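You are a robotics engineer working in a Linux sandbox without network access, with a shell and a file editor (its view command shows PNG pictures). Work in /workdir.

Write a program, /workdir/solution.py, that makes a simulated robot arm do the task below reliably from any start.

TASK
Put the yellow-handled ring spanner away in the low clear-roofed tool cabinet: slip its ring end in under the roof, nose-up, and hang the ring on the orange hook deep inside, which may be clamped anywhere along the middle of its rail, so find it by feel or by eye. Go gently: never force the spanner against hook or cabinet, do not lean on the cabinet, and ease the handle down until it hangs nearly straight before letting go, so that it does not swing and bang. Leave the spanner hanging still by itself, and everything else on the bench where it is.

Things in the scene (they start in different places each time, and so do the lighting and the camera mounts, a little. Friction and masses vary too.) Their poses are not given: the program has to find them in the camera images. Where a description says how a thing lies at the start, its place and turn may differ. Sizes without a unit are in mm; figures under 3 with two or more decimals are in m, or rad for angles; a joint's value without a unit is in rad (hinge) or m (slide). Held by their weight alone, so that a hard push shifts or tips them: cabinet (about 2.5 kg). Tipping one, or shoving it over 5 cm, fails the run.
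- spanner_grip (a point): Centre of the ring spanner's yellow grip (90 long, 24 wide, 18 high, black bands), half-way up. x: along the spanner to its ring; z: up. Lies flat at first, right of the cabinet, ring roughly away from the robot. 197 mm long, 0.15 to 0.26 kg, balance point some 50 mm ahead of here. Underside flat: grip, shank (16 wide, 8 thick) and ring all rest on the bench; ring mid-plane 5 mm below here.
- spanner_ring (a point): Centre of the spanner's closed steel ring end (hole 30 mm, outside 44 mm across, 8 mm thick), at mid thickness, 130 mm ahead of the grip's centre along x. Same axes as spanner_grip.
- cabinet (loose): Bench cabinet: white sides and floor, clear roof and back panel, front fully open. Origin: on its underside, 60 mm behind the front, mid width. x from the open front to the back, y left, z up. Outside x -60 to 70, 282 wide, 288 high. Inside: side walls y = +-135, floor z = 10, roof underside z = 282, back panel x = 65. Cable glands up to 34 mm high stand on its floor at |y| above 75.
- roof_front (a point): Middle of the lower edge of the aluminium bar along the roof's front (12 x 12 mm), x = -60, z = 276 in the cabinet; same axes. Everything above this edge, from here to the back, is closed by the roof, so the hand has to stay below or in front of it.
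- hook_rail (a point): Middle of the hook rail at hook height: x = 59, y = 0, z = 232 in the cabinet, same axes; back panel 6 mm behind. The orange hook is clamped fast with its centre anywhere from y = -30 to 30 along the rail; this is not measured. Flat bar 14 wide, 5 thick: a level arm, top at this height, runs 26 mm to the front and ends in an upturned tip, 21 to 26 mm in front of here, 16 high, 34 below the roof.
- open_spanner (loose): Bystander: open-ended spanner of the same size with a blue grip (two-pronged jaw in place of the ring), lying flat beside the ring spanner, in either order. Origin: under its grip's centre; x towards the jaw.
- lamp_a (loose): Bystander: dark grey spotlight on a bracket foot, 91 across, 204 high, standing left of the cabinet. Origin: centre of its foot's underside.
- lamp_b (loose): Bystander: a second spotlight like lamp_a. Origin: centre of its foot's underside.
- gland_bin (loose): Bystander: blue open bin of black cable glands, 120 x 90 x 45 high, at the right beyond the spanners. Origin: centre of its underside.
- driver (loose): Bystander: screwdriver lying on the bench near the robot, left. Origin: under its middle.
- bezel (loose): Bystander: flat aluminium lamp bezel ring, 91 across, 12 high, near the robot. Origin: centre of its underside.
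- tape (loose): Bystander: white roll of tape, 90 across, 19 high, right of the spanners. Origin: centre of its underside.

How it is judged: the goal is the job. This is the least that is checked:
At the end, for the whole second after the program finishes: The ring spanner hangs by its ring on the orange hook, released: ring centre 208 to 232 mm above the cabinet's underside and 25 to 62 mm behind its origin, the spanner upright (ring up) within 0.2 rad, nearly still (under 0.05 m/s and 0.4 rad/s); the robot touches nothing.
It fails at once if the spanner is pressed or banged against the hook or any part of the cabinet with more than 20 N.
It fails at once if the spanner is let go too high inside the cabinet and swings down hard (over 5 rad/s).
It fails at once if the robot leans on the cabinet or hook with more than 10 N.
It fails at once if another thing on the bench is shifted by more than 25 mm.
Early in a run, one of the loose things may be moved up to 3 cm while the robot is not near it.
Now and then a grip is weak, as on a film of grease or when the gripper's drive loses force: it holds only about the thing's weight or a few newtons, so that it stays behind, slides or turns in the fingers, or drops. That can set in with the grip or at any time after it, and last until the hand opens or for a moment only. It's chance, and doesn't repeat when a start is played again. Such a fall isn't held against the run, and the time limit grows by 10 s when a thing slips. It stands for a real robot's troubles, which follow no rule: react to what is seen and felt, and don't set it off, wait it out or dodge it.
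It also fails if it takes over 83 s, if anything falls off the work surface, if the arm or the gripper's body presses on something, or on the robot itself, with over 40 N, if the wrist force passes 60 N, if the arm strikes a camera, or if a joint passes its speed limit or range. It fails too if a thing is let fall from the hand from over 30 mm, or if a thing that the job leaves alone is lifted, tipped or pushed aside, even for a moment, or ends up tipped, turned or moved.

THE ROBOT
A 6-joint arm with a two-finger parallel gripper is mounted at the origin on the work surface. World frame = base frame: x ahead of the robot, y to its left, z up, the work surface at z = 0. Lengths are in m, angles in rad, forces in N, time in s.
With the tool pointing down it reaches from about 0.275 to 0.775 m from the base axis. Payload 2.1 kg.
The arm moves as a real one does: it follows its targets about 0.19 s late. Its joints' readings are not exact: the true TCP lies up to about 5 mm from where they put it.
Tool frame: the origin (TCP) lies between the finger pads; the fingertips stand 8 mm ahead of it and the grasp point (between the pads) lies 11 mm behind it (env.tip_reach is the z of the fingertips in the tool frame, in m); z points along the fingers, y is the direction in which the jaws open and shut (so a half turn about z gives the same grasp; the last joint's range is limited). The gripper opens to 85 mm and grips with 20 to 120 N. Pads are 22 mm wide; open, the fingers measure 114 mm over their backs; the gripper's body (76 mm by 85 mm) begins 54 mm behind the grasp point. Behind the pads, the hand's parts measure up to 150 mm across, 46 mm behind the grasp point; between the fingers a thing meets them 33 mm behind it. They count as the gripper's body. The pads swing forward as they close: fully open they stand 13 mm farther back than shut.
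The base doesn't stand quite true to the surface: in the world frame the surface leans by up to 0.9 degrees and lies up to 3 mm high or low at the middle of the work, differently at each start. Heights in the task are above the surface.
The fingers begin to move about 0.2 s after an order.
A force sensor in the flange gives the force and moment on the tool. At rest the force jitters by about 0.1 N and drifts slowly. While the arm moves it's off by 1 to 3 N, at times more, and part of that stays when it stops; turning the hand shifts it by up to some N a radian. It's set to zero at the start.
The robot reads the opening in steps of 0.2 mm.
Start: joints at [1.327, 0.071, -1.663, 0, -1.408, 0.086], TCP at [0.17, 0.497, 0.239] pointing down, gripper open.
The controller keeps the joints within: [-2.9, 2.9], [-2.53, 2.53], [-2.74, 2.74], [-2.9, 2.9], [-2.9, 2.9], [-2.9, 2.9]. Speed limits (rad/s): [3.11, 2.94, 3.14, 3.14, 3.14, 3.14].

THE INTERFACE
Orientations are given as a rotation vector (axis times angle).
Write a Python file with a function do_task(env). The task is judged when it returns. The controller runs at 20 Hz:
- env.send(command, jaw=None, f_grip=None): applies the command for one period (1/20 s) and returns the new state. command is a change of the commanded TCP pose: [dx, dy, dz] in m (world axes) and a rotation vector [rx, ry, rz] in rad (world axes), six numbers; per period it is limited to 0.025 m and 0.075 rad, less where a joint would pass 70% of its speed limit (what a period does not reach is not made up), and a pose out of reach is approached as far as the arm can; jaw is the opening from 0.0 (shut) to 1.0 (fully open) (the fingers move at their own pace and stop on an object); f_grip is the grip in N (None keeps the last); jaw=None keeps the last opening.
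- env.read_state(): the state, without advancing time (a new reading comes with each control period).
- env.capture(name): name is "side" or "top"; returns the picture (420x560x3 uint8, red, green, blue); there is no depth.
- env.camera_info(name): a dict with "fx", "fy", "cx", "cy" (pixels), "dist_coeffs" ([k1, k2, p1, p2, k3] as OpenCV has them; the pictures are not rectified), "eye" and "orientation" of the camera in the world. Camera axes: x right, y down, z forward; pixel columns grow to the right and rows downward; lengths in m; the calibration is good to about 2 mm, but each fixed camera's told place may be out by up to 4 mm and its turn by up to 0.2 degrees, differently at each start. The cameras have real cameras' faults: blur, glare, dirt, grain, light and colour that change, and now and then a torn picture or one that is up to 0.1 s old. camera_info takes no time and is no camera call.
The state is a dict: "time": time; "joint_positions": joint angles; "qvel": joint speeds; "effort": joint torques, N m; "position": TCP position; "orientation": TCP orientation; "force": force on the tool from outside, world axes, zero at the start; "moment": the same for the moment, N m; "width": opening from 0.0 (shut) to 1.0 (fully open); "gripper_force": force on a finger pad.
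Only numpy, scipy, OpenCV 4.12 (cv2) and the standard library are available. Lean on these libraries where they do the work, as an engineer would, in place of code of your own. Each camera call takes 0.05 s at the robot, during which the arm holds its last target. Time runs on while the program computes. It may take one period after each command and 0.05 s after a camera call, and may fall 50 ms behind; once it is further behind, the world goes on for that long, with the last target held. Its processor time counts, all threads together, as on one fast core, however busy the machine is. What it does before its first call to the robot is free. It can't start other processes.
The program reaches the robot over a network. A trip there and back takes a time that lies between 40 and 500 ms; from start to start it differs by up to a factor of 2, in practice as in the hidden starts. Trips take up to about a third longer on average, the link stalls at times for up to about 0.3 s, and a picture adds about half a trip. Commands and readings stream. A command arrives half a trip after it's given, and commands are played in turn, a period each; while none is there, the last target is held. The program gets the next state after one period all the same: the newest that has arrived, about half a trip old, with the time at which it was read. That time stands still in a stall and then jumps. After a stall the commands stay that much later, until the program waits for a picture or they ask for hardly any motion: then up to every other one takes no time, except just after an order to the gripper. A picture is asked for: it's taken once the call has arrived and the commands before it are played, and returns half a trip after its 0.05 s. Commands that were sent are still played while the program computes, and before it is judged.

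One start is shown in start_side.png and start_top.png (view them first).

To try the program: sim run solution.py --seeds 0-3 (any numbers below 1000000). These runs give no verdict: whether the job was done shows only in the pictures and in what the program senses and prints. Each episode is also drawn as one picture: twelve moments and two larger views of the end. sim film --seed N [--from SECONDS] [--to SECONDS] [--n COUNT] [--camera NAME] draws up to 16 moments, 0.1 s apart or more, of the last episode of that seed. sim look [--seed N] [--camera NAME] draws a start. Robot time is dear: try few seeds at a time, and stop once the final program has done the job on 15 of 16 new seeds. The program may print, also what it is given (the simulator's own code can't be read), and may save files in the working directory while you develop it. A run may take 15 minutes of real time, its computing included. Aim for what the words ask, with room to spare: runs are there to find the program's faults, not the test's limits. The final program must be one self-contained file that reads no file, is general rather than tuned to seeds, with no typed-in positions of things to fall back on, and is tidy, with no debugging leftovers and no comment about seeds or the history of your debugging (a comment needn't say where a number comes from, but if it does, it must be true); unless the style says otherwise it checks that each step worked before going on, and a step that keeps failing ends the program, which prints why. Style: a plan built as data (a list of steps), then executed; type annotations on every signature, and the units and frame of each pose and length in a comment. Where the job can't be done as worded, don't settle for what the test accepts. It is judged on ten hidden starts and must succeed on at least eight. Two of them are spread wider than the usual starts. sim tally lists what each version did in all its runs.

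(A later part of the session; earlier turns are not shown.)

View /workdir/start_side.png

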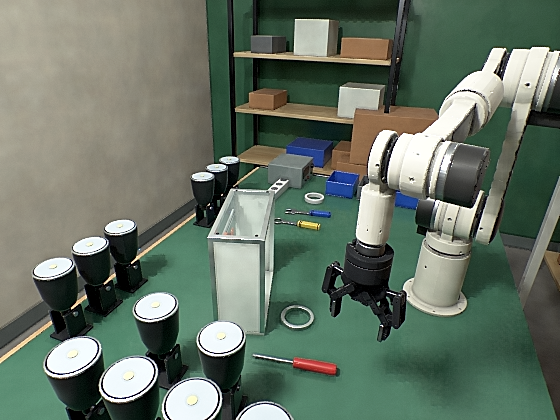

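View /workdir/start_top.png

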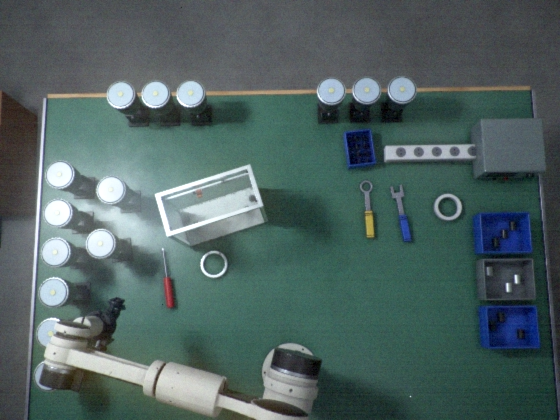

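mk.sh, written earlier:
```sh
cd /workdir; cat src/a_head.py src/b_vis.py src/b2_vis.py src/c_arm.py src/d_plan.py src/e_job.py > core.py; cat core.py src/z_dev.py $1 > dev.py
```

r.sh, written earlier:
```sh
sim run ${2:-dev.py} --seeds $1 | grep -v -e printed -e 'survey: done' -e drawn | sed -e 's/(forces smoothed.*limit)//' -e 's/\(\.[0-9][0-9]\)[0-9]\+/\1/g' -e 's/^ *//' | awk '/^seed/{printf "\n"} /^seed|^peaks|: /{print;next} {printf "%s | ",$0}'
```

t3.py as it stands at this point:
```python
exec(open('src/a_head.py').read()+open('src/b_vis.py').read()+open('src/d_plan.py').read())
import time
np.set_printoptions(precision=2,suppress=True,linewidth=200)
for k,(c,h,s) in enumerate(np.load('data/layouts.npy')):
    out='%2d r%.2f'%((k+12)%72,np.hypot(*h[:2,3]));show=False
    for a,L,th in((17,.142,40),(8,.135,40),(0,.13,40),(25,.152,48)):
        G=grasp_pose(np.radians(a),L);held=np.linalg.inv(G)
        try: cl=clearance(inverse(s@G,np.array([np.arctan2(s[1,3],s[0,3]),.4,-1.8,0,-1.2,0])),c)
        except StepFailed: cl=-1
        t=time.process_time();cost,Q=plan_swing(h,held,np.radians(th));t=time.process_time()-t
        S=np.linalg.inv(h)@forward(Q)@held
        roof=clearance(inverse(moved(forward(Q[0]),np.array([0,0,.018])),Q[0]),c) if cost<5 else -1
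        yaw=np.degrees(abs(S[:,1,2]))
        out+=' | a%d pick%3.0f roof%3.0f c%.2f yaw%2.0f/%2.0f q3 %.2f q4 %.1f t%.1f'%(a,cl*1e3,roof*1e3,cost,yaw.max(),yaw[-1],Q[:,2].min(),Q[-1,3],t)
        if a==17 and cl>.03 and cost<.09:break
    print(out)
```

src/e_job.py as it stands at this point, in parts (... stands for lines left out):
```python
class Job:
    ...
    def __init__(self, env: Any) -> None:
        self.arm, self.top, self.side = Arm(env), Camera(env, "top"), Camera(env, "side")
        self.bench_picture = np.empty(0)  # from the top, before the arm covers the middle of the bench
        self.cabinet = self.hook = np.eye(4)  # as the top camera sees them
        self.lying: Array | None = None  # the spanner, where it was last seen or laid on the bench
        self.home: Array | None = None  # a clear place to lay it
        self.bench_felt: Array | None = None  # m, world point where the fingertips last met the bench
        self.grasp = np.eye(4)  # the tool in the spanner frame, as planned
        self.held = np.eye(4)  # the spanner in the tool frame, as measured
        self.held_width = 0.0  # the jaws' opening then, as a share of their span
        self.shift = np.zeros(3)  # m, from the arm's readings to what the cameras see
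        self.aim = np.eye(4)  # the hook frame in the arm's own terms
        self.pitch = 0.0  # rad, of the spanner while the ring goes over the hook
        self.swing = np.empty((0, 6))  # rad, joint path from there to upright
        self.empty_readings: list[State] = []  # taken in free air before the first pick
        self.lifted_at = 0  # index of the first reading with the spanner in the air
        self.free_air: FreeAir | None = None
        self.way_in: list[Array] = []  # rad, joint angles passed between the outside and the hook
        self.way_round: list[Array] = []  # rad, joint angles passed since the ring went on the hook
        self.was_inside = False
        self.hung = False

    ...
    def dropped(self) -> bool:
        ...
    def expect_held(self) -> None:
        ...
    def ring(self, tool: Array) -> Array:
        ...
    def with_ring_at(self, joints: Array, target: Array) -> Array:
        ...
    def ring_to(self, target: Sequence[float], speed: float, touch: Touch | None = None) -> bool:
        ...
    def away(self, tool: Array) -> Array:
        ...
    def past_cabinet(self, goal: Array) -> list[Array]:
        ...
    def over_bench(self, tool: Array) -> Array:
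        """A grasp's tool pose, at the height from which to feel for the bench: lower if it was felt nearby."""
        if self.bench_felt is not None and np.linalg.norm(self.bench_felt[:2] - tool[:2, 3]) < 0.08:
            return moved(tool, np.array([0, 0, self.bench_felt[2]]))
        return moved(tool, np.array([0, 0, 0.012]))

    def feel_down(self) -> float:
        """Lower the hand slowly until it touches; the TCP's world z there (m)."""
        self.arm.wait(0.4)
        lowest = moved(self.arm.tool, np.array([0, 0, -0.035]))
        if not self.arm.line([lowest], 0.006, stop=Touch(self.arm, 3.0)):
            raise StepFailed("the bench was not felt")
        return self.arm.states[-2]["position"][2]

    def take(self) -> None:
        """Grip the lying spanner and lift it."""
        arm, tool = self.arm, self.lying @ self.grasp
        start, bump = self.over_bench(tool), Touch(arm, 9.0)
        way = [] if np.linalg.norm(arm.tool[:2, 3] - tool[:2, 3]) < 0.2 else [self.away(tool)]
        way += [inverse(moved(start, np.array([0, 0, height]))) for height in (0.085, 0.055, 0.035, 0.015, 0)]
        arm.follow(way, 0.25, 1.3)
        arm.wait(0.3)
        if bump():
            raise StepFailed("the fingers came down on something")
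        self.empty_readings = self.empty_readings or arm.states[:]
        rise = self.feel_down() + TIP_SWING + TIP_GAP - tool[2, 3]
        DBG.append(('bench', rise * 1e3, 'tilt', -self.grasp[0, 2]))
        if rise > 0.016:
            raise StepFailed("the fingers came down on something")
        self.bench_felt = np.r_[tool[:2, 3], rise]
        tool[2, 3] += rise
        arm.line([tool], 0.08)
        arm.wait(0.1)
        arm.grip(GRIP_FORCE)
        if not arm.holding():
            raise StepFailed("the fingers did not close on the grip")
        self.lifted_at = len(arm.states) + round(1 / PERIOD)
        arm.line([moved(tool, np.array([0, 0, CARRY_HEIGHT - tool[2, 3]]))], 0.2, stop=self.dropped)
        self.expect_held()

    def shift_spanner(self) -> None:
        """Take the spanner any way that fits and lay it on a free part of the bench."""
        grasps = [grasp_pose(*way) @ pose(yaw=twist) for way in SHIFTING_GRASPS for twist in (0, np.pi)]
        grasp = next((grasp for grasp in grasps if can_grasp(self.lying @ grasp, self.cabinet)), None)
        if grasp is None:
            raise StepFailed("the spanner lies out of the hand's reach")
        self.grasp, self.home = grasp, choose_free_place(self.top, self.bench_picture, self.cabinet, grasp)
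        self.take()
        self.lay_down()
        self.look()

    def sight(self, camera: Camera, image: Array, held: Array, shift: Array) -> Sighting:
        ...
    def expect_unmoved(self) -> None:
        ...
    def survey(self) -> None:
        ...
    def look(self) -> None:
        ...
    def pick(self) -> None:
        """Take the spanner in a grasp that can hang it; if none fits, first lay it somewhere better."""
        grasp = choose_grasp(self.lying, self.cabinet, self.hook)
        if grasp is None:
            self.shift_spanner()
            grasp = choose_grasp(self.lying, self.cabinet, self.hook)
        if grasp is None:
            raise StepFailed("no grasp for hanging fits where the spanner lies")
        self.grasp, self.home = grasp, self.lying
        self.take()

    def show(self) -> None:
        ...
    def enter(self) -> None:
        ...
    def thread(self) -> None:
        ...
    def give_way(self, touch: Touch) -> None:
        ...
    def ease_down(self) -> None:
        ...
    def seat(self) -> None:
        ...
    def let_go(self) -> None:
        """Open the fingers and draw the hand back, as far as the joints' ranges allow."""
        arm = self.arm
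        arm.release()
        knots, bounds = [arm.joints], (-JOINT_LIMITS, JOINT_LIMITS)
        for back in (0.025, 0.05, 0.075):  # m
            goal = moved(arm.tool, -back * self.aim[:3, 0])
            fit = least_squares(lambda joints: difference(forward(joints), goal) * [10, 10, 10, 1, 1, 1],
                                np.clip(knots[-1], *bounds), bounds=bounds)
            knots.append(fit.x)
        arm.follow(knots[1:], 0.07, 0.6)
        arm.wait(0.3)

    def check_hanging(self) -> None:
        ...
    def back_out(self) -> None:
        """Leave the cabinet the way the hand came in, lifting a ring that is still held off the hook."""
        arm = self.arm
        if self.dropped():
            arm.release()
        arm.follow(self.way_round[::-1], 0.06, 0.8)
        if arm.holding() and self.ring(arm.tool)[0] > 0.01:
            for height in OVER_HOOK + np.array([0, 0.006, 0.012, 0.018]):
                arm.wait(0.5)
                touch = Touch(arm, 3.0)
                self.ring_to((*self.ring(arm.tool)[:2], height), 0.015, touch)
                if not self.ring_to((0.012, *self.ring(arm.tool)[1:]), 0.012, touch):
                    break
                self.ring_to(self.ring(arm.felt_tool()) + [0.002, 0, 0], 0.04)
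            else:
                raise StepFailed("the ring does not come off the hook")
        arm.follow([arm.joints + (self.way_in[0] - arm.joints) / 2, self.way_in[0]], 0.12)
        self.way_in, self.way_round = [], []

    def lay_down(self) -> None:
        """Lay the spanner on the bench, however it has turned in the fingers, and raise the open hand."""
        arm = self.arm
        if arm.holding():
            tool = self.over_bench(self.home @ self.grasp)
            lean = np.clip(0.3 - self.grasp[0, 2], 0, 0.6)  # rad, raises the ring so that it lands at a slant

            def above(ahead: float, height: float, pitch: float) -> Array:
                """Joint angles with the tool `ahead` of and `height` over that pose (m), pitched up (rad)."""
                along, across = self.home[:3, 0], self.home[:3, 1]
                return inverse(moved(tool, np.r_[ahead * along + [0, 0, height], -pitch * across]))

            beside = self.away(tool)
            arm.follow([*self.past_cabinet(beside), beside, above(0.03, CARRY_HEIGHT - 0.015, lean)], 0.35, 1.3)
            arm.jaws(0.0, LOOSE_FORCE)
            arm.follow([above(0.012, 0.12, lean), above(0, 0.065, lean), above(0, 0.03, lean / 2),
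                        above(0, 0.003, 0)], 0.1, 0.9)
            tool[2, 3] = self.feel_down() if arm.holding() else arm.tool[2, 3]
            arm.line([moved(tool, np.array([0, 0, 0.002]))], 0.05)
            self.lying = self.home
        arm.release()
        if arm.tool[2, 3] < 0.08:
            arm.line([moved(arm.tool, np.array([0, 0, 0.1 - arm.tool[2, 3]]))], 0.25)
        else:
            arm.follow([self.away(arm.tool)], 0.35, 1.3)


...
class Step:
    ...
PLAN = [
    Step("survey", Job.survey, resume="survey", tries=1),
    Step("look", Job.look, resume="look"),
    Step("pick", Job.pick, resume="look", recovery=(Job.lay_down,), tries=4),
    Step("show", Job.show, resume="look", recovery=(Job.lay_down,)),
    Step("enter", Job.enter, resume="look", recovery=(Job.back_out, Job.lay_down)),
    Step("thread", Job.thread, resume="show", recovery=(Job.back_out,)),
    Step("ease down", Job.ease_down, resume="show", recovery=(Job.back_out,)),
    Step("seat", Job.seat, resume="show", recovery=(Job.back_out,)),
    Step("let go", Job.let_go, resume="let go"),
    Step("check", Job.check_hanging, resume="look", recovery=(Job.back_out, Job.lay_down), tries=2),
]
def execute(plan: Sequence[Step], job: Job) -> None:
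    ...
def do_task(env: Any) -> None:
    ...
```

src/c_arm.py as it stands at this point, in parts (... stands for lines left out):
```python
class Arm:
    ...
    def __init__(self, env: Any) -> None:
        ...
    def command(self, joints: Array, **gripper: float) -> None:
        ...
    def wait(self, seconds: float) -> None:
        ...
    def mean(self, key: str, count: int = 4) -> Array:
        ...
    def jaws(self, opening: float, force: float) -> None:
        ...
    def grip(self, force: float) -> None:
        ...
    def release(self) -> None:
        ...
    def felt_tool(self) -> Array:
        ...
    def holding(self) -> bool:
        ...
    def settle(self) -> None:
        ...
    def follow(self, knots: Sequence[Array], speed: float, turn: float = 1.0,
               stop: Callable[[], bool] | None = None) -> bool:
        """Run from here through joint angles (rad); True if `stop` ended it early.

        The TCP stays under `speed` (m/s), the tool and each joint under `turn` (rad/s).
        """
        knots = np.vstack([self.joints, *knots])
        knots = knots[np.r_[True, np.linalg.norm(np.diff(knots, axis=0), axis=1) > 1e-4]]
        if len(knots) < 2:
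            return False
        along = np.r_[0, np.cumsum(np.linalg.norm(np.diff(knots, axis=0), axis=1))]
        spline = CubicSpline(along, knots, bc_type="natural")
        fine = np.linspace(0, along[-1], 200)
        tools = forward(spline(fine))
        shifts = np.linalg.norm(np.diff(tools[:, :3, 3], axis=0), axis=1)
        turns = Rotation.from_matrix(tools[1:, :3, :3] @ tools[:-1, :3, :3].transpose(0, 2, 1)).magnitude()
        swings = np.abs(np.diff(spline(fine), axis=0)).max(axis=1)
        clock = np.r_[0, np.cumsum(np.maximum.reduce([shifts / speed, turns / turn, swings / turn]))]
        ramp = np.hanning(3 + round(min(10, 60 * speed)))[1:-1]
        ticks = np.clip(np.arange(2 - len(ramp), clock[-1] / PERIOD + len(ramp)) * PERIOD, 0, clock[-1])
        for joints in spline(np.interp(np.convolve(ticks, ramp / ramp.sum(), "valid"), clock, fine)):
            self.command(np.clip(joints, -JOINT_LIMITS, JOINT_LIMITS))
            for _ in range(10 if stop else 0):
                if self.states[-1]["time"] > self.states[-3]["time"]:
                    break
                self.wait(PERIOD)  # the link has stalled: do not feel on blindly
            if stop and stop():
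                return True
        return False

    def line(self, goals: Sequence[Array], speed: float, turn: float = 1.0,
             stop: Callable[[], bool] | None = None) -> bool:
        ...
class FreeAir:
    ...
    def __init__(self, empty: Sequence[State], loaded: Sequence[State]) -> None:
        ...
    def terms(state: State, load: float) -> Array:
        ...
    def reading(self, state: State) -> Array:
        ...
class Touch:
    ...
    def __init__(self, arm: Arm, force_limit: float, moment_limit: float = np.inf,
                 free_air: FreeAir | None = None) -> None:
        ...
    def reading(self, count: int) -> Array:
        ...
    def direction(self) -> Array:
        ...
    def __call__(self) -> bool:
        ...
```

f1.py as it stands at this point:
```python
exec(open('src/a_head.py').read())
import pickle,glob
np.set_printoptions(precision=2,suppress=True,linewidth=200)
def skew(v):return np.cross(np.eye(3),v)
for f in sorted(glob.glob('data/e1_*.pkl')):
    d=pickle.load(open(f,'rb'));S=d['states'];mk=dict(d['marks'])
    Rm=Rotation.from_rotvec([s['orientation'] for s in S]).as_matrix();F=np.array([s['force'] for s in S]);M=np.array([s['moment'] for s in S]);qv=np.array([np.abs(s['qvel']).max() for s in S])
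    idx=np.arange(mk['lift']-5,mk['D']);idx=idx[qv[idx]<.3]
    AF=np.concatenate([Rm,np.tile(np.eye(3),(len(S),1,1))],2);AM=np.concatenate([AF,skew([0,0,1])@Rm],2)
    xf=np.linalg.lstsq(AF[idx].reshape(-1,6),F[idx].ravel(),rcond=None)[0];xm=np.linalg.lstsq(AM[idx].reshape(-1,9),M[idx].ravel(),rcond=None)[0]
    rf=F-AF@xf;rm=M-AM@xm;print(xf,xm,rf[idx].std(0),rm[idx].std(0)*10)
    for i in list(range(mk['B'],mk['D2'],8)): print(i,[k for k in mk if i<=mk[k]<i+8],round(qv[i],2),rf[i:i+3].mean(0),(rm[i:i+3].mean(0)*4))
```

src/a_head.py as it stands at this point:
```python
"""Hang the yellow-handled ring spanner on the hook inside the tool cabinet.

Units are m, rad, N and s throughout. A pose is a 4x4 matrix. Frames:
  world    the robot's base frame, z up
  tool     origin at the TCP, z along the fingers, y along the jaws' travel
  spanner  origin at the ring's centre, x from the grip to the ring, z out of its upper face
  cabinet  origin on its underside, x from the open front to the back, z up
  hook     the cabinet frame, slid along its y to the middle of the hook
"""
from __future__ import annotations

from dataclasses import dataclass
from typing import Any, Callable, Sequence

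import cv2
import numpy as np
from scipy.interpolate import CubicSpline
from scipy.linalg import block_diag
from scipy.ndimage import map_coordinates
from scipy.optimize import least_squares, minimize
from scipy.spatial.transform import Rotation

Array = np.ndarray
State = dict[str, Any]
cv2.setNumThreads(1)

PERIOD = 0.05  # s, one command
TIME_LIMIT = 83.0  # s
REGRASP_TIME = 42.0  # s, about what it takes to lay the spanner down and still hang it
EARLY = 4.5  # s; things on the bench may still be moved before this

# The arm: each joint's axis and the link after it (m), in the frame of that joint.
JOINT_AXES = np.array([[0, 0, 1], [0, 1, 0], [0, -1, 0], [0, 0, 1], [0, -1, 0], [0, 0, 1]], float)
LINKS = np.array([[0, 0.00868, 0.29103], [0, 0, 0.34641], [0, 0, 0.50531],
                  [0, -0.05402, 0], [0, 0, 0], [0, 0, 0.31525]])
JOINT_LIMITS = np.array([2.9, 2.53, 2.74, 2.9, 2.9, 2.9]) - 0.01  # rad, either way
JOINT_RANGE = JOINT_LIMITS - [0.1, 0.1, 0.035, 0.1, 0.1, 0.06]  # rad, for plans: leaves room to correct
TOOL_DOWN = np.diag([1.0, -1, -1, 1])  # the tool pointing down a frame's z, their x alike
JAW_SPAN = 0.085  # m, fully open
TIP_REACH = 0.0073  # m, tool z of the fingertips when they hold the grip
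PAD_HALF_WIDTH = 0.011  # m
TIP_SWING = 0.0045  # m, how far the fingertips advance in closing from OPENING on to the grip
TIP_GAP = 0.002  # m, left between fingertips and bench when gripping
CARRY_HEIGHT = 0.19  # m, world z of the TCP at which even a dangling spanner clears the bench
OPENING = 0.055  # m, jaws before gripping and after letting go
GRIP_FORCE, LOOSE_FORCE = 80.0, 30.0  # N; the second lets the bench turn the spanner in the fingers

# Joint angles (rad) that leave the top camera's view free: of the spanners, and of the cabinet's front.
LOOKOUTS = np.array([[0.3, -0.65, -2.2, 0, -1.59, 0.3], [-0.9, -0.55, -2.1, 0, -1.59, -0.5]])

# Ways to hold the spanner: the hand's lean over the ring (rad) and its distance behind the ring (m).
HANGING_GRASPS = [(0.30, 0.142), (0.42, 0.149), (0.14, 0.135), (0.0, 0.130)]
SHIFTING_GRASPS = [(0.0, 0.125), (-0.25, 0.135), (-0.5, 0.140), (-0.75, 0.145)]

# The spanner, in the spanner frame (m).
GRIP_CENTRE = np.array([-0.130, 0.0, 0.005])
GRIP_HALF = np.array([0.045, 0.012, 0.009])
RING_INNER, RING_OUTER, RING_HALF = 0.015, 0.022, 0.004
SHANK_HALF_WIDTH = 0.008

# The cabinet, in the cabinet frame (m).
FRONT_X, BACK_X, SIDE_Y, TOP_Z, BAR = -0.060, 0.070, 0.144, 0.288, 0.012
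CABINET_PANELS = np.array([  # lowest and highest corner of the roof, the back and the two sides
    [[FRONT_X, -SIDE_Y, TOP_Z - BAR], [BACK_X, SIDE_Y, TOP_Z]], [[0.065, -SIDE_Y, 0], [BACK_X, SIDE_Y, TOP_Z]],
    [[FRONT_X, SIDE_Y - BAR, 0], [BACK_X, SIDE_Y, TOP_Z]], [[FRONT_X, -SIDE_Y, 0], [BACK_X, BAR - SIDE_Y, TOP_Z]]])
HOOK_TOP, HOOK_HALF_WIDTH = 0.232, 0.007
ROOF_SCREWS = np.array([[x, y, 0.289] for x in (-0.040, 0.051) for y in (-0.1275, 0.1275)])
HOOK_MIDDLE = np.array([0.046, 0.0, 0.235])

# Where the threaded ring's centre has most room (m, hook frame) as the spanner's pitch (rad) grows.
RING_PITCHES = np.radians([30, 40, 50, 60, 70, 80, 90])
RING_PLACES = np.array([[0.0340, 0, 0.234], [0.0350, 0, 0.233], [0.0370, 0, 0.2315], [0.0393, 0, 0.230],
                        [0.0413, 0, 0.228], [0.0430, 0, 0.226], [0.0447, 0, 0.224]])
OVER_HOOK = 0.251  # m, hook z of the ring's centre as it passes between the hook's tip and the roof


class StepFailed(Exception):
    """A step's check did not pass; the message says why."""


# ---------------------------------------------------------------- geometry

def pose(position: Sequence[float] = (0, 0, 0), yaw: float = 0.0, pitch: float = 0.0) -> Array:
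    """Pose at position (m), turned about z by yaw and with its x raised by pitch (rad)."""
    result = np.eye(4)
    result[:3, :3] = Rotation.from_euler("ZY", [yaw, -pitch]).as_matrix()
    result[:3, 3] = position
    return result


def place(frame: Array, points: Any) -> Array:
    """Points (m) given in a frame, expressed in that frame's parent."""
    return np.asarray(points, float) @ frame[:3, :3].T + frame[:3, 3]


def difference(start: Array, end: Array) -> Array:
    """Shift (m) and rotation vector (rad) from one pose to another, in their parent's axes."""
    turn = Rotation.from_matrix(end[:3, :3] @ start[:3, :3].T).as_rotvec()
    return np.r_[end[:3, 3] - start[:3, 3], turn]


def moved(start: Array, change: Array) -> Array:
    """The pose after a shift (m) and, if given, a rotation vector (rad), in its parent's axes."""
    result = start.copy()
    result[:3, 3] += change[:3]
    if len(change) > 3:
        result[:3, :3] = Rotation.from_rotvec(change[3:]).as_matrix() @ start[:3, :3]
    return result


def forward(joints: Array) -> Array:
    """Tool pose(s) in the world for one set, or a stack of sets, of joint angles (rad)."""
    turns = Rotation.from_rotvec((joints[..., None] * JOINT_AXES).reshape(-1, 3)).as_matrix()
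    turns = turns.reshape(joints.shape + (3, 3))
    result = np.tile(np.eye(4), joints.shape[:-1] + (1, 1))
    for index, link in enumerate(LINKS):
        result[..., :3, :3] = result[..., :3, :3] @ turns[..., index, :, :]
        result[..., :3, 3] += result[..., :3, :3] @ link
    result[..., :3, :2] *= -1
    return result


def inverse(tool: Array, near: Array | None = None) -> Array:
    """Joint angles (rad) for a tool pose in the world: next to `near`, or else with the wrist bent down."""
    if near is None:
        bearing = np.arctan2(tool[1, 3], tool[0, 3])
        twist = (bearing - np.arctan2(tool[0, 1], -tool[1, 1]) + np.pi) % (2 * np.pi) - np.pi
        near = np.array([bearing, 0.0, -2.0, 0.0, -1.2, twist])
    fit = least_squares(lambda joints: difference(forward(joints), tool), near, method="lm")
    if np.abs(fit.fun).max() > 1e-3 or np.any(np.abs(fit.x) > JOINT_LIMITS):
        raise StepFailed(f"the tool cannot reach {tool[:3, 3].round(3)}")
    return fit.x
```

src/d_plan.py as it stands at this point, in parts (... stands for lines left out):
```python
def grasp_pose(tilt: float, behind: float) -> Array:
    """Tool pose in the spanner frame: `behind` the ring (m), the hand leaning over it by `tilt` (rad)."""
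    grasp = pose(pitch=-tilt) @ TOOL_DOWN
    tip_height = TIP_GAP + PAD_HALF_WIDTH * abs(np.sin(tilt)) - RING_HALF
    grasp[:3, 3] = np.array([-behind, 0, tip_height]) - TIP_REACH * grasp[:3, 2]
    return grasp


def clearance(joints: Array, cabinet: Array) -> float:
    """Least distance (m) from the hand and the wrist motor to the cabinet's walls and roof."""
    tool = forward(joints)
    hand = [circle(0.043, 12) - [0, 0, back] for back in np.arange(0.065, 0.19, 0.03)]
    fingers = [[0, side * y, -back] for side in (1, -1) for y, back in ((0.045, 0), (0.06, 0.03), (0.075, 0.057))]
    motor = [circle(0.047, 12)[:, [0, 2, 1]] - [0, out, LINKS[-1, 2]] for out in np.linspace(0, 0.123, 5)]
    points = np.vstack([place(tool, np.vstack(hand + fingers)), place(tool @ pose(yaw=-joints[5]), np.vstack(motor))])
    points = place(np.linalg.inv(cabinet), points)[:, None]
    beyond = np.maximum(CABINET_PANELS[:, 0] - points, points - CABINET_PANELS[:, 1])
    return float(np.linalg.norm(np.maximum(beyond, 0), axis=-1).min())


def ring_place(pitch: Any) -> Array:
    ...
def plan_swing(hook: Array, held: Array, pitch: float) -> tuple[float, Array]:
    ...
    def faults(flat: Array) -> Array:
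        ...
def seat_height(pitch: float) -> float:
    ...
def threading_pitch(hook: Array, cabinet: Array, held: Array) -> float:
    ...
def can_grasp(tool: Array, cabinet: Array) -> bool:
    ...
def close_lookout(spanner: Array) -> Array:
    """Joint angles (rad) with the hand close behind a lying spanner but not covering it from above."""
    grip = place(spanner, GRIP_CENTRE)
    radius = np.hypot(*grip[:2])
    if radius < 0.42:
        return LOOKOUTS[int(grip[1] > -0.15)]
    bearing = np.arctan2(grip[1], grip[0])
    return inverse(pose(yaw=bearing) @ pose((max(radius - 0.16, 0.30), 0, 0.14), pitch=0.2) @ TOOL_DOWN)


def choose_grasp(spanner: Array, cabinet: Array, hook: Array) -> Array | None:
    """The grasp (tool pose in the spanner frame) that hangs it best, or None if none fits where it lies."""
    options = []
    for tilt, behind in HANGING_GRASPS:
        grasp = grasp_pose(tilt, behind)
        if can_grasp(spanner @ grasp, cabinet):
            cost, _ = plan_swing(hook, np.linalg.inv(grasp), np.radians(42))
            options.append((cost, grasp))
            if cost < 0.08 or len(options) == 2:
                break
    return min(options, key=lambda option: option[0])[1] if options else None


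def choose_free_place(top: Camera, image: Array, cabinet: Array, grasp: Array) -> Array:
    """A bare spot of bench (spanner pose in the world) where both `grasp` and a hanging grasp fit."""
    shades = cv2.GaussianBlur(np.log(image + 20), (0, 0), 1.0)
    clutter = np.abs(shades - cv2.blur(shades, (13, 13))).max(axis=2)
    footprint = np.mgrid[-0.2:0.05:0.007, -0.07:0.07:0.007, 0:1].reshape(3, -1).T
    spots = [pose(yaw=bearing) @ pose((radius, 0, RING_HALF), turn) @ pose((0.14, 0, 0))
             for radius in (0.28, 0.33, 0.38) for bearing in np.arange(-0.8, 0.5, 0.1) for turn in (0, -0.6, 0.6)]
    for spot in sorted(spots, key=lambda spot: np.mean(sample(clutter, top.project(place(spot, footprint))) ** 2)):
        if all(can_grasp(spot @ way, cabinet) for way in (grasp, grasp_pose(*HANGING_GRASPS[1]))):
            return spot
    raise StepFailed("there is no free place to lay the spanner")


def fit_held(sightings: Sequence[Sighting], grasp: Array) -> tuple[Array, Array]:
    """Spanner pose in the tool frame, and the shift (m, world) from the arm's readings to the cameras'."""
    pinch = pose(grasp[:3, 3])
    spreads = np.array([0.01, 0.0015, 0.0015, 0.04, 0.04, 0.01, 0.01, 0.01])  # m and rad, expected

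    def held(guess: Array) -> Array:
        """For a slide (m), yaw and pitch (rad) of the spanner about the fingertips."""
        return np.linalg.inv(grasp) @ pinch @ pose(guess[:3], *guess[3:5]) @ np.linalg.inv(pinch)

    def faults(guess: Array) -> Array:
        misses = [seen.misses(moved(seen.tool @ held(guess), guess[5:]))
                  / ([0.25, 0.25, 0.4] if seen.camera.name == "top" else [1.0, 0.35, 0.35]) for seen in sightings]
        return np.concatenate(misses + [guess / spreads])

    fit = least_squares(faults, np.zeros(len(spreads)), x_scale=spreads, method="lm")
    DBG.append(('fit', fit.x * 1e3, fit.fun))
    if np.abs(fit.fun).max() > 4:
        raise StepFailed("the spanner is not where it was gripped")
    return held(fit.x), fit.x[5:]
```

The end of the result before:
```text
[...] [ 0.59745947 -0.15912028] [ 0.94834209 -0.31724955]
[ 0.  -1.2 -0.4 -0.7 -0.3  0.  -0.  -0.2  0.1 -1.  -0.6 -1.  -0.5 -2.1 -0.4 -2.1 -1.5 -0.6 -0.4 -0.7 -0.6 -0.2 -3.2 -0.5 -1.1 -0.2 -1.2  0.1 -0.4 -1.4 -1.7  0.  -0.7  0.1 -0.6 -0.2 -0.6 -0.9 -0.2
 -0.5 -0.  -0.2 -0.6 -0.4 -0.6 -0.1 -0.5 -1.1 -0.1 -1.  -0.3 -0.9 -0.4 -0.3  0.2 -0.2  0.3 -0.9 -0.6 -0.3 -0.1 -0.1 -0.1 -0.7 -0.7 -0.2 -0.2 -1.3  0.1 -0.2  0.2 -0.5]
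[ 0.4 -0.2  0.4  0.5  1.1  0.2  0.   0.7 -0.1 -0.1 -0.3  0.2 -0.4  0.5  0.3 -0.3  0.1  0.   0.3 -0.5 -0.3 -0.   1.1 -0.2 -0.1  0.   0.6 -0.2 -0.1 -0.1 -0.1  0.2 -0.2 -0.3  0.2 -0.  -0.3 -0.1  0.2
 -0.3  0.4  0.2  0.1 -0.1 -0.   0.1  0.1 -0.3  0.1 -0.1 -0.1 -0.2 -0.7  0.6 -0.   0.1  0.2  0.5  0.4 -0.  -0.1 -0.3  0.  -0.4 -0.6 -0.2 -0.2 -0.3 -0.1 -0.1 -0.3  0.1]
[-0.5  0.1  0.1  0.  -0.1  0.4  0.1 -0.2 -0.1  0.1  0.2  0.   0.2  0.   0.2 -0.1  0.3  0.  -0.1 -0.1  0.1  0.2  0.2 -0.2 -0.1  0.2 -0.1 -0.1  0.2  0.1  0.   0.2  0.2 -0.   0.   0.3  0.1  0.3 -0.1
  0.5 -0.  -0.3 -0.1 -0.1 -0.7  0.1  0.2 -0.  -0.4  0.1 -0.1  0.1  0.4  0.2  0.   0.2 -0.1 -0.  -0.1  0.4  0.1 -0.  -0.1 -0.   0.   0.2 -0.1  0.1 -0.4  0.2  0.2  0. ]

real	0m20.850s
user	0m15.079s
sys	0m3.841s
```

```bash
cd /workdir && python3 - <<'E'
s=open('src/b_vis.py').read()
s=s.replace("if score < 0.1:","if score < 0.15:")
open('src/b_vis.py','w').write(s)
s=open('src/e_job.py').read()
s=s.replace("arm.line([lowest], 0.006,","arm.line([lowest], 0.004,")
open('src/e_job.py','w').write(s)
E
cat pk.py; python3 pk.py 24742 26076 26421 26856 27118 20072 21070 2>&1 | head -40
python3 - <<'E'
import numpy as np
L=np.load('/workdir/data/layouts.npy')
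g=L[:,2,:2,3]-0.13*L[:,2,:2,0]
print(np.sort(np.hypot(*g.T)).round(2))
E
```

```text
import pickle,sys,numpy as np
np.set_printoptions(precision=1,suppress=True,linewidth=220)
for tag in sys.argv[1:]:
    d=pickle.load(open(f'data/run_{tag}.pkl','rb'));S=d['states'];F=np.array([np.linalg.norm(s['force']) for s in S]);on=np.nonzero(F>12)[0]
    print(tag,[(n,round(t,1)) for n,t,_ in d['shots']][:12])
    for g in np.split(on,np.nonzero(np.diff(on)>3)[0]+1):
        if len(g):i=g[F[g].argmax()];print('  t %.2f n%d'%(S[i]['time'],len(g)),S[i]['force'],S[i]['position']*1e3,'w%.1f'%(S[i]['width']*85),F[g[0]-4:g[-1]+2])
24742 [('top', 0.0), ('top', 4.5), ('top', 4.5), ('top', 4.5), ('top', 4.5), ('top', 6.6), ('top', 6.6), ('top', 8.0), ('top', 8.0), ('top', 8.0), ('top', 8.0), ('top', 8.0)]
  t 15.17 n7 [-8.7 -2.2 27.9] [ 464.8 -113.5   10. ] w55.0 [ 5.7  5.3  6.3  9.4 13.4 18.  22.6 27.4 29.3 29.1 17.1  6.4]
  t 15.97 n1 [-2.5 -7.5 13.6] [ 464.3 -113.5   17.7] w23.3 [ 5.4  5.1  5.4  5.2 15.8  5.3]
  t 24.18 n6 [-13.4  10.6  37. ] [ 230.8 -240.5   18.8] w22.9 [ 7.6  7.6  7.4  7.8 15.5 11.1 21.3 34.7 37.  40.7 37.6  9.6]
  t 34.50 n7 [-5.9 -4.1 26.7] [ 227.7 -243.3   11.5] w55.0 [ 6.8  6.8  7.  10.8 14.2 19.1 21.6 25.3 27.  27.6 23.5 11.9]
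26076 [('top', 0.0), ('top', 4.5), ('top', 4.5), ('top', 4.5), ('top', 4.5), ('top', 17.9), ('top', 17.9), ('top', 20.2), ('top', 20.2), ('top', 20.2), ('side', 20.2), ('side', 20.2)]
  t 12.19 n8 [ 1.3  4.7 25. ] [ 351.8 -379.8   12.2] w55.0 [ 1.2  6.3  8.3  9.7 13.4 18.1 20.1 22.9 24.7 25.5 25.4 21.   2.7]
26421 [('top', 0.0), ('top', 4.5), ('top', 4.5), ('top', 4.5), ('top', 4.5), ('top', 17.2), ('top', 17.2), ('top', 19.5), ('top', 19.5), ('top', 19.5), ('side', 19.5), ('side', 19.5)]
  t 12.22 n10 [-9.9  5.  40.9] [ 456.9 -111.     5.8] w55.0 [ 2.7  2.6  2.4  2.6 13.9 15.5 18.8 25.4 28.8 34.5 41.2 42.3 41.  31.1  3.1]
  t 12.98 n1 [-5.1  4.4 25.3] [ 456.  -110.9   13. ] w22.5 [ 3.2  3.   2.9  3.5 26.2  3.7]
26856 [('top', 0.0), ('top', 4.5), ('top', 4.5), ('top', 4.5), ('top', 4.5), ('top', 17.9), ('top', 17.9), ('top', 20.0), ('top', 20.0), ('top', 20.0), ('side', 20.0), ('side', 20.0)]
  t 12.73 n10 [ 1.4  4.1 28.4] [ 391.2 -197.2    9. ] w55.0 [ 1.7  2.1  5.6  7.7 12.5 14.8 18.6 20.9 24.  27.1 28.1 28.7 28.6 15.1  1.6]
27118 [('top', 0.0), ('top', 4.5), ('top', 4.5), ('top', 4.5), ('top', 4.5), ('top', 18.1), ('top', 18.1), ('top', 20.4), ('top', 20.4), ('top', 20.4), ('side', 20.4), ('side', 20.4)]
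  t 12.22 n8 [ 2.8  2.  24.8] [ 320.6 -340.7   11. ] w55.0 [ 3.1  5.1  8.1 11.2 12.9 16.8 19.2 22.4 24.9 25.  25.  25.   2.2]
  t 12.96 n1 [ 5.5 -2.2 12.1] [ 320.3 -340.2   18.2] w23.3 [ 3.5  3.4  3.4  3.6 13.4  4.4]
20072 [('top', 0.0), ('top', 4.5), ('top', 4.5), ('top', 4.5), ('top', 4.5), ('top', 18.9), ('top', 18.9), ('top', 21.0), ('top', 21.0), ('top', 21.0), ('side', 21.0), ('side', 21.0)]
  t 13.39 n7 [ 1.1 -0.7 21.4] [ 459.8 -316.     5.8] w55.0 [ 5.3  7.   8.4 11.6 13.9 16.7 18.4 19.9 21.4 21.4 21.2 11. ]
21070 [('top', 0.0), ('top', 2.8), ('top', 2.8), ('top', 2.8), ('top', 17.4), ('top', 17.4), ('top', 19.7), ('top', 19.7), ('top', 19.7), ('side', 19.7), ('side', 19.7), ('top', 30.4)]
  t 11.49 n9 [-0.5  5.5 26.9] [ 411.4 -164.2    3.8] w55.0 [ 1.   1.1  3.8  3.8 12.4 15.6 19.  21.2 24.4 26.7 27.4 26.7 15.7  1. ]
  t 27.48 n6 [-4.6  3.9 23.1] [ 411.  -164.2   13. ] w21.9 [ 2.2  4.   8.9 11.8 14.3 19.5 22.2 23.9 22.2 15.4  2.2]
  t 36.57 n7 [-2.2  4.6 23.9] [ 396.8 -174.3    3.5] w55.0 [ 2.   5.4  9.2 11.  13.7 18.  21.4 23.7 24.5 22.3 17.5  0.8]
  t 37.38 n1 [ 6.1  1.4 10.8] [ 396.5 -174.    11.2] w21.7 [ 1.2  1.4  1.2  1.5 12.5  2. ]
[0.42 0.44 0.45 0.45 0.45 0.45 0.46 0.46 0.47 0.47 0.47 0.47 0.47 0.47
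 0.48 0.48 0.48 0.48 0.49 0.49 0.49 0.49 0.49 0.5  0.5  0.5  0.5  0.5
 0.5  0.5  0.51 0.51 0.51 0.51 0.51 0.51 0.52 0.52 0.52 0.52 0.52 0.52
 0.52 0.52 0.53 0.53 0.53 0.54 0.54 0.55 0.55 0.55 0.55 0.55 0.55 0.55
 0.55 0.56 0.56 0.56 0.56 0.56 0.57 0.57 0.57 0.59 0.59 0.59 0.59 0.6
 0.62 0.63]
```

```bash
cd /workdir && python3 - <<'E'
import pickle,glob,numpy as np,collections
for f in sorted(glob.glob('data/run_*.pkl')):
    d=pickle.load(open(f,'rb'));t=np.array([s['time'] for s in d['states']][3:]);z=np.diff(t)<1e-6
    runs=[len(g) for g in ''.join('1' if x else ' ' for x in z).split()]
    print(f,len(t),sorted(collections.Counter(runs).items()), [(n,round(d['states'][i-1]['time'],1)) for n,i in d['marks']][-9:])
E
```

```text
data/run_20072.pkl 1246 [(1, 7), (2, 2), (3, 1), (4, 2)] [('show', 15.7), ('enter', 22.4), ('thread', 25.5), ('probe0', 31.3), ('ease down', 39.6), ('probe', 46.4), ('seat', 58.9), ('let go', 62.2), ('check', 64.3)]
data/run_21070.pkl 1450 [(1, 5), (2, 1), (3, 3), (4, 1)] [('pick', 30.4), ('show', 38.9), ('enter', 46.3), ('thread', 48.9), ('ease down', 54.0), ('probe', 59.2), ('seat', 74.2), ('let go', 78.5), ('check', 80.6)]
data/run_21837.pkl 1103 [(1, 4), (2, 5), (3, 2), (4, 1)] [('pick', 3.1), ('show', 15.5), ('enter', 23.0), ('thread', 26.4), ('ease down', 34.4), ('probe', 39.8), ('seat', 49.3), ('let go', 54.6), ('check', 58.0)]
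data/run_22482.pkl 797 [(1, 5), (2, 2), (3, 1), (4, 1)] [('look', 2.7), ('pick', 4.5), ('show', 14.7), ('enter', 21.3), ('thread', 24.2), ('ease down', 29.3), ('seat', 35.5), ('let go', 39.0), ('check', 41.1)]
data/run_22998.pkl 1270 [(1, 6), (2, 3), (3, 3), (4, 2)] [('pick', 33.5), ('show', 41.7), ('enter', 48.7), ('thread', 52.0), ('ease down', 57.3), ('probe', 62.7), ('seat', 67.5), ('let go', 68.3), ('check', 70.6)]
data/run_23158.pkl 1220 [(1, 8), (3, 3), (4, 1)] [('show', 14.0), ('enter', 20.9), ('thread', 23.9), ('probe0', 29.0), ('ease down', 37.7), ('probe', 44.0), ('seat', 57.0), ('let go', 61.1), ('check', 63.3)]
data/run_23590.pkl 1042 [(1, 3), (2, 1), (4, 1)] [('pick', 9.6), ('show', 19.2), ('enter', 25.4), ('thread', 28.5), ('ease down', 33.8), ('probe', 38.7), ('seat', 48.4), ('let go', 52.6), ('check', 54.8)]
data/run_24229.pkl 828 [(1, 5), (2, 2), (3, 1), (4, 2)] [('look', 3.1), ('pick', 4.5), ('show', 15.6), ('enter', 22.8), ('thread', 25.9), ('ease down', 31.5), ('seat', 38.4), ('let go', 41.4), ('check', 43.6)]
data/run_24742.pkl 1110 [(1, 2), (2, 2)] [('look', 2.5), ('pick', 8.0), ('show', 36.9), ('enter', 42.2), ('thread', 45.1), ('ease down', 49.9), ('seat', 55.3), ('let go', 58.1), ('check', 60.2)]
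data/run_26076.pkl 760 [(1, 3), (2, 1)] [('look', 3.0), ('pick', 4.5), ('show', 14.6), ('enter', 22.1), ('thread', 24.9), ('ease down', 29.8), ('seat', 35.8), ('let go', 38.8), ('check', 40.9)]
data/run_26421.pkl 770 [(1, 4), (2, 5), (3, 4)] [('look', 2.7), ('pick', 4.5), ('show', 14.7), ('enter', 21.2), ('thread', 24.5), ('ease down', 29.9), ('seat', 35.2), ('let go', 39.0), ('check', 41.2)]
data/run_26856.pkl 789 [(1, 3), (2, 4), (4, 2)] [('look', 2.6), ('pick', 4.5), ('show', 15.0), ('enter', 21.4), ('thread', 24.4), ('ease down', 29.1), ('seat', 35.9), ('let go', 39.1), ('check', 41.2)]
data/run_27118.pkl 1221 [(1, 5), (2, 4), (3, 2), (4, 3)] [('show', 14.6), ('enter', 21.7), ('thread', 24.4), ('probe0', 29.9), ('ease down', 38.3), ('probe', 44.9), ('seat', 57.4), ('let go', 60.8), ('check', 63.0)]
```

```bash
cd /workdir && python3 - <<'E'
s=open('src/e_job.py').read()
s=s.replace("np.array([0, 0, 0.012]))\n\n    def feel","np.array([0, 0, 0.010]))\n\n    def feel").replace("if rise > 0.016:","if rise > 0.015:")
open('src/e_job.py','w').write(s)
s=open('src/c_arm.py').read()
s=s.replace('''self.states[-1]["time"] > self.states[-3]["time"]:''','''self.states[-1]["time"] > self.states[-2]["time"]:''')
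open('src/c_arm.py','w').write(s)
E
cat > src/h_inj.py <<'E'

def HOOKS(plan):
    name,delay,dur,w=INJ;st={}
    i=[s.name for s in plan].index(name);old=plan[i]
    def act(job):
        if not st:
            st['n']=0;env=job.arm.env;send=env.send
            def s2(c,**k):
                st['n']+=1;n=st['n']-int(delay/.05)
                if n>0 and not st.get('over'):
                    if k.get('jaw',0)>.3: st['over']=1
                    elif n>dur/.05: st['over']=1;k=dict(jaw=0.,f_grip=80.)
                    else: k=dict(jaw=w/85,f_grip=20.)
                    if n==1: print('INJECT at',env.t)
                return send(c,**k)
            env.send=s2
        old.action(job)
    plan[i]=Step(old.name,act,old.resume,old.recovery,old.tries);return plan
E
sh mk.sh src/h_inj.py; (cat dev.py; echo "INJ=('show',0.5,99,23.6)") > injA.py; sh r.sh 20 injA.py
```

```text

seed 20: stopped at 23.77 s: the arm or the gripper's body pressed on something with over 40 N (gripper body on spanner_c0) (23.77 s, 2.49 s of it while the program computed)
peaks : {'wrist_N': 26.75, 'joint_speed': 0.4}
spanner 0.58 | spanner 0.43 | spanner 0.56 | spanner 0.58 | 4.5 s  look: done
bench 5.97 tilt 0.29 | 15.2 s  pick: done
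INJECT at 15.74 | top 0.03 0.07 | 19.5 s  show: the spanner has turned in the fingers
1 run |
```

```bash
cd /workdir && sim film --seed 20 --from 15.5 --to 23.8 --n 16 --camera side; ls -t data/run_* | head -1
```

```text
picture: /workdir/pics/part_4_20.png
data/run_26076.pkl
```

View /workdir/pics/part_4_20.png

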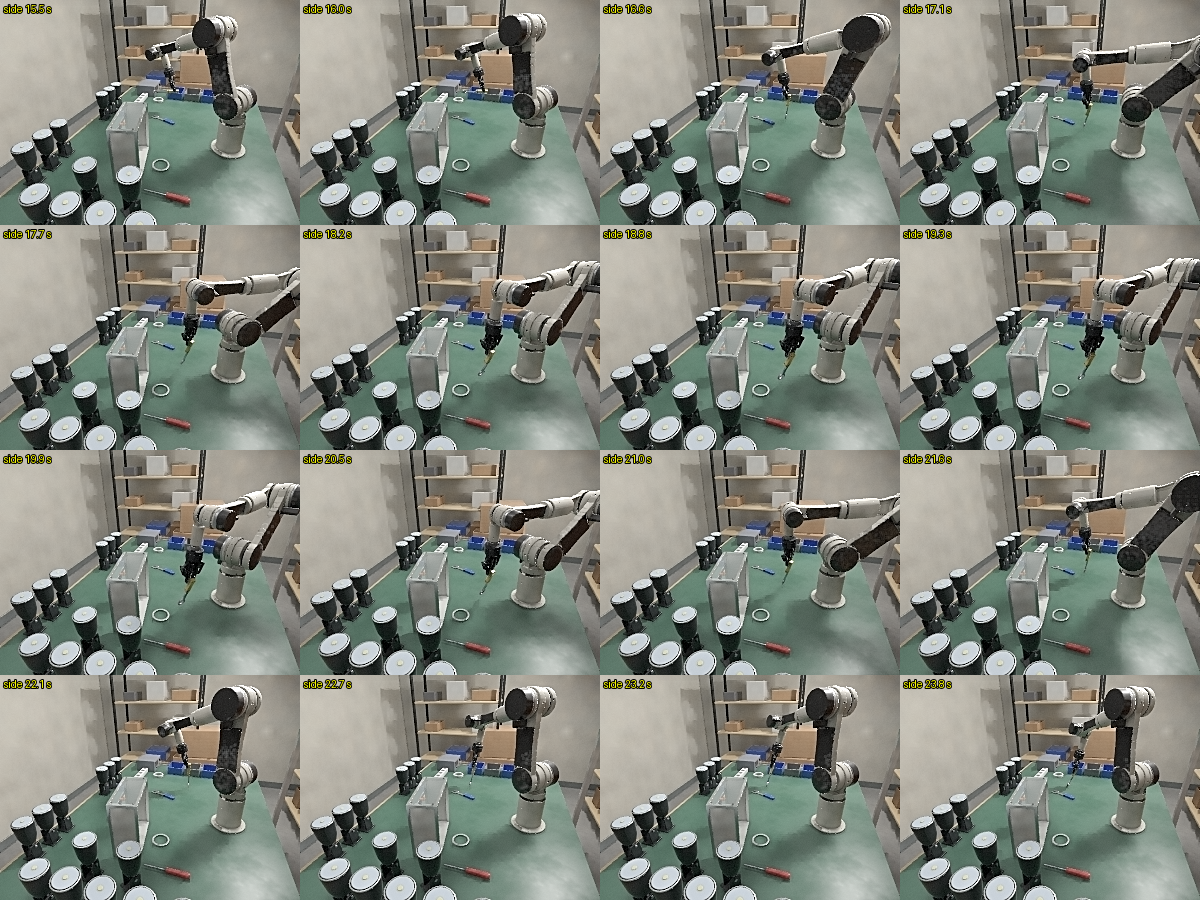

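```bash
cd /workdir && ls -lt --time-style=full-iso data | head -3; sim film --seed 20 --from 22.3 --to 23.8 --n 4 --camera side; sim film --help | head -30
```

```text
total 304140
-rw-r--r-- 1 agent agent    27776 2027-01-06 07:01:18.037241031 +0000 layouts.npy
-rw-r--r-- 1 agent agent    27776 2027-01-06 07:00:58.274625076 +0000 layouts_old.npy
picture: /workdir/pics/part_5_20.png
usage: sim film [-h] [--seed SEED] [--from START] [--to STOP] [--n N]
                [--camera CAMERA]

options:
  -h, --help       show this help message and exit
  --seed SEED
  --from START
  --to STOP
  --n N
  --camera CAMERA
```

View /workdir/pics/part_5_20.png

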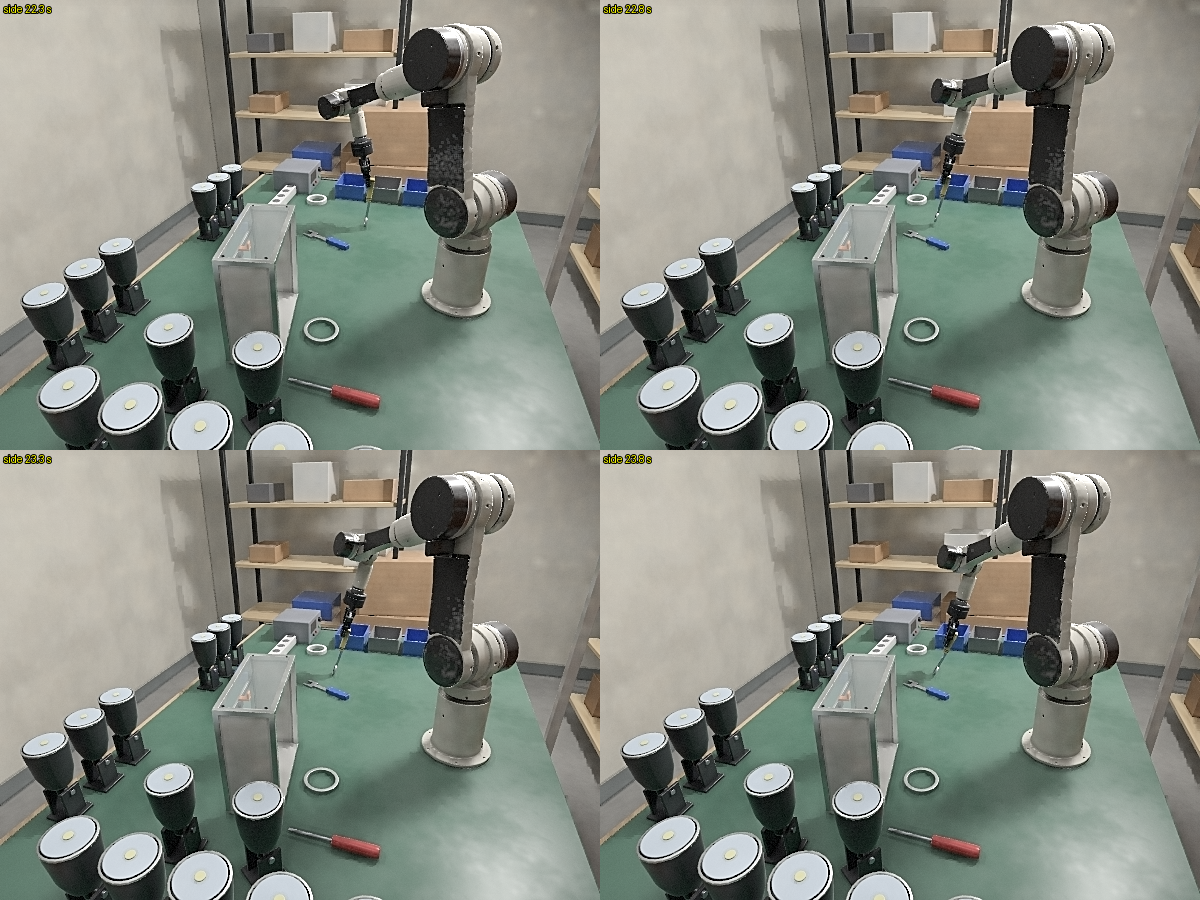

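```bash
cd /workdir && python3 - <<'E'
s=open('src/a_head.py').read()
s=s.replace('''# The spanner, in the spanner frame (m).''','''# Laying it down: how far ahead of and above its last pose the hand is (m), and its share of a backward lean.
# The hand draws back on an arc about the ring, so that a dangling spanner is never pushed end-on.
LAYING_ARC = [(0.16, 0.165, 1.0), (0.085, 0.13, 1.0), (0.045, 0.105, 0.8), (0.02, 0.075, 0.5),
              (0.005, 0.035, 0.2), (0.0, 0.0, 0.0)]

# The spanner, in the spanner frame (m).''')
s=s.replace("CARRY_HEIGHT = 0.19","FEELING_HEIGHT = 0.010  # m, above a grasp on a level bench, from which the hand feels its way down\nCARRY_HEIGHT = 0.19")
open('src/a_head.py','w').write(s)

s=open('src/d_plan.py').read()
a=s.index('def choose_free_place');b=s.index('def fit_held')
s=s[:a]+'''def plan_laying(spot: Array, grasp: Array, cabinet: Array) -> list[Array] | None:
    """Joint path (rad) down to just above a spot (spanner pose in the world), or None if there is no room."""
    tool = moved(spot @ grasp, np.array([0, 0, FEELING_HEIGHT]))
    lean = max(0.45 - grasp[0, 2], 0)  # rad
    along, across = spot[:3, 0], spot[:3, 1]
    tools = [moved(tool, np.r_[ahead * along + [0, 0, height], -share * lean * across])
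             for ahead, height, share in LAYING_ARC]
    spanner_reach = tools[0][:3, 3] + np.linspace(0, 0.17, 4)[:, None] * along
    if cabinet_distance(spanner_reach, cabinet) < 0.04:
        return None
    try:
        path = [inverse(tool) for tool in tools]
    except StepFailed:
        return None
    return path if all(clearance(joints, cabinet) > 0.022 for joints in path) else None


def choose_free_place(top: Camera, image: Array, cabinet: Array, grasp: Array) -> tuple[Array, list[Array]]:
    """A bare spot of bench (spanner pose in the world) where a hanging grasp fits, and the way down (rad)."""
    shades = cv2.GaussianBlur(np.log(image + 20), (0, 0), 1.0)
    clutter = np.abs(shades - cv2.blur(shades, (13, 13))).max(axis=2)
    footprint = np.mgrid[-0.2:0.08:0.007, -0.07:0.07:0.007, 0:1].reshape(3, -1).T  # m, spanner frame
    spots = [pose(yaw=bearing) @ pose((radius, 0, RING_HALF), turn) @ pose((0.14, 0, 0))
             for radius in (0.29, 0.33, 0.37, 0.43) for bearing in np.arange(-1.1, 0.3, 0.1)
             for turn in (0, -0.6, 0.6)]
    for spot in sorted(spots, key=lambda spot: np.mean(sample(clutter, top.project(place(spot, footprint))) ** 2)):
        path = plan_laying(spot, grasp, cabinet)
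        if path and can_grasp(spot @ grasp_pose(*HANGING_GRASPS[0]), cabinet):
            return spot, path
    raise StepFailed("there is no free place to lay the spanner")


'''+s[b:]
s=s.replace('''def clearance(joints''','''def cabinet_distance(points: Array, cabinet: Array) -> float:
    """Least distance (m) from world points to the cabinet's walls and roof."""
    points = place(np.linalg.inv(cabinet), points)[:, None]
    beyond = np.maximum(CABINET_PANELS[:, 0] - points, points - CABINET_PANELS[:, 1])
    return float(np.linalg.norm(np.maximum(beyond, 0), axis=-1).min())


def clearance(joints''')
s=s.replace('''    points = place(np.linalg.inv(cabinet), points)[:, None]
    beyond = np.maximum(CABINET_PANELS[:, 0] - points, points - CABINET_PANELS[:, 1])
    return float(np.linalg.norm(np.maximum(beyond, 0), axis=-1).min())


def ring_place''','''    return cabinet_distance(points, cabinet)


def ring_place''')
a=s.index('    radius = np.hypot(*grip[:2])');b=s.index('def choose_grasp')
s=s[:a]+'''    radius, bearing = np.hypot(*grip[:2]), np.arctan2(grip[1], grip[0])
    if radius < 0.42:  # no room behind it: stand beside it, on the side away from the cabinet
        bearing -= 0.6
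    return inverse(pose(yaw=bearing) @ pose((max(radius - 0.16, 0.30), 0, 0.14), pitch=0.2) @ TOOL_DOWN)


'''+s[b:]
s=s.replace("with the hand close behind a lying","with the hand close to a lying")
open('src/d_plan.py','w').write(s)

s=open('src/e_job.py').read()
a=s.index('            tool = self.over_bench(self.home');b=s.index('        arm.release()\n        if arm.tool[2, 3] < 0.08')
s=s[:a]+'''            self.lying, path = choose_free_place(self.top, self.bench_picture, self.cabinet, self.grasp)
            beside = self.away(forward(path[0]))
            arm.follow([*self.past_cabinet(beside), beside, path[0]], 0.35, 1.3)
            arm.jaws(0.0, LOOSE_FORCE)
            arm.follow(path[1:], 0.11, 0.9)
            if arm.holding():
                self.bench_felt = np.r_[arm.tool[:2, 3], self.feel_down() - (self.lying @ self.grasp)[2, 3]]
                arm.line([moved(self.lying @ self.grasp, np.array([0, 0, self.bench_felt[2] + 0.002]))], 0.05)
'''+s[b:]
s=s.replace("        self.home: Array | None = None  # a clear place to lay it\n","")
s=s.replace("self.grasp, self.home = grasp, choose_free_place(self.top, self.bench_picture, self.cabinet, grasp)","self.grasp = grasp")
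s=s.replace("self.grasp, self.home = grasp, self.lying","self.grasp = grasp")
s=s.replace("np.array([0, 0, 0.010]))","np.array([0, 0, FEELING_HEIGHT]))")
open('src/e_job.py','w').write(s)
E
grep -n "bench_felt\|home" src/e_job.py
```

```text
12:        self.bench_felt: Array | None = None  # m, world point where the fingertips last met the bench
67:        if self.bench_felt is not None and np.linalg.norm(self.bench_felt[:2] - tool[:2, 3]) < 0.08:
68:            return moved(tool, np.array([0, 0, self.bench_felt[2]]))
94:        self.bench_felt = np.r_[tool[:2, 3], rise]
364:                self.bench_felt = np.r_[arm.tool[:2, 3], self.feel_down() - (self.lying @ self.grasp)[2, 3]]
365:                arm.line([moved(self.lying @ self.grasp, np.array([0, 0, self.bench_felt[2] + 0.002]))], 0.05)
```

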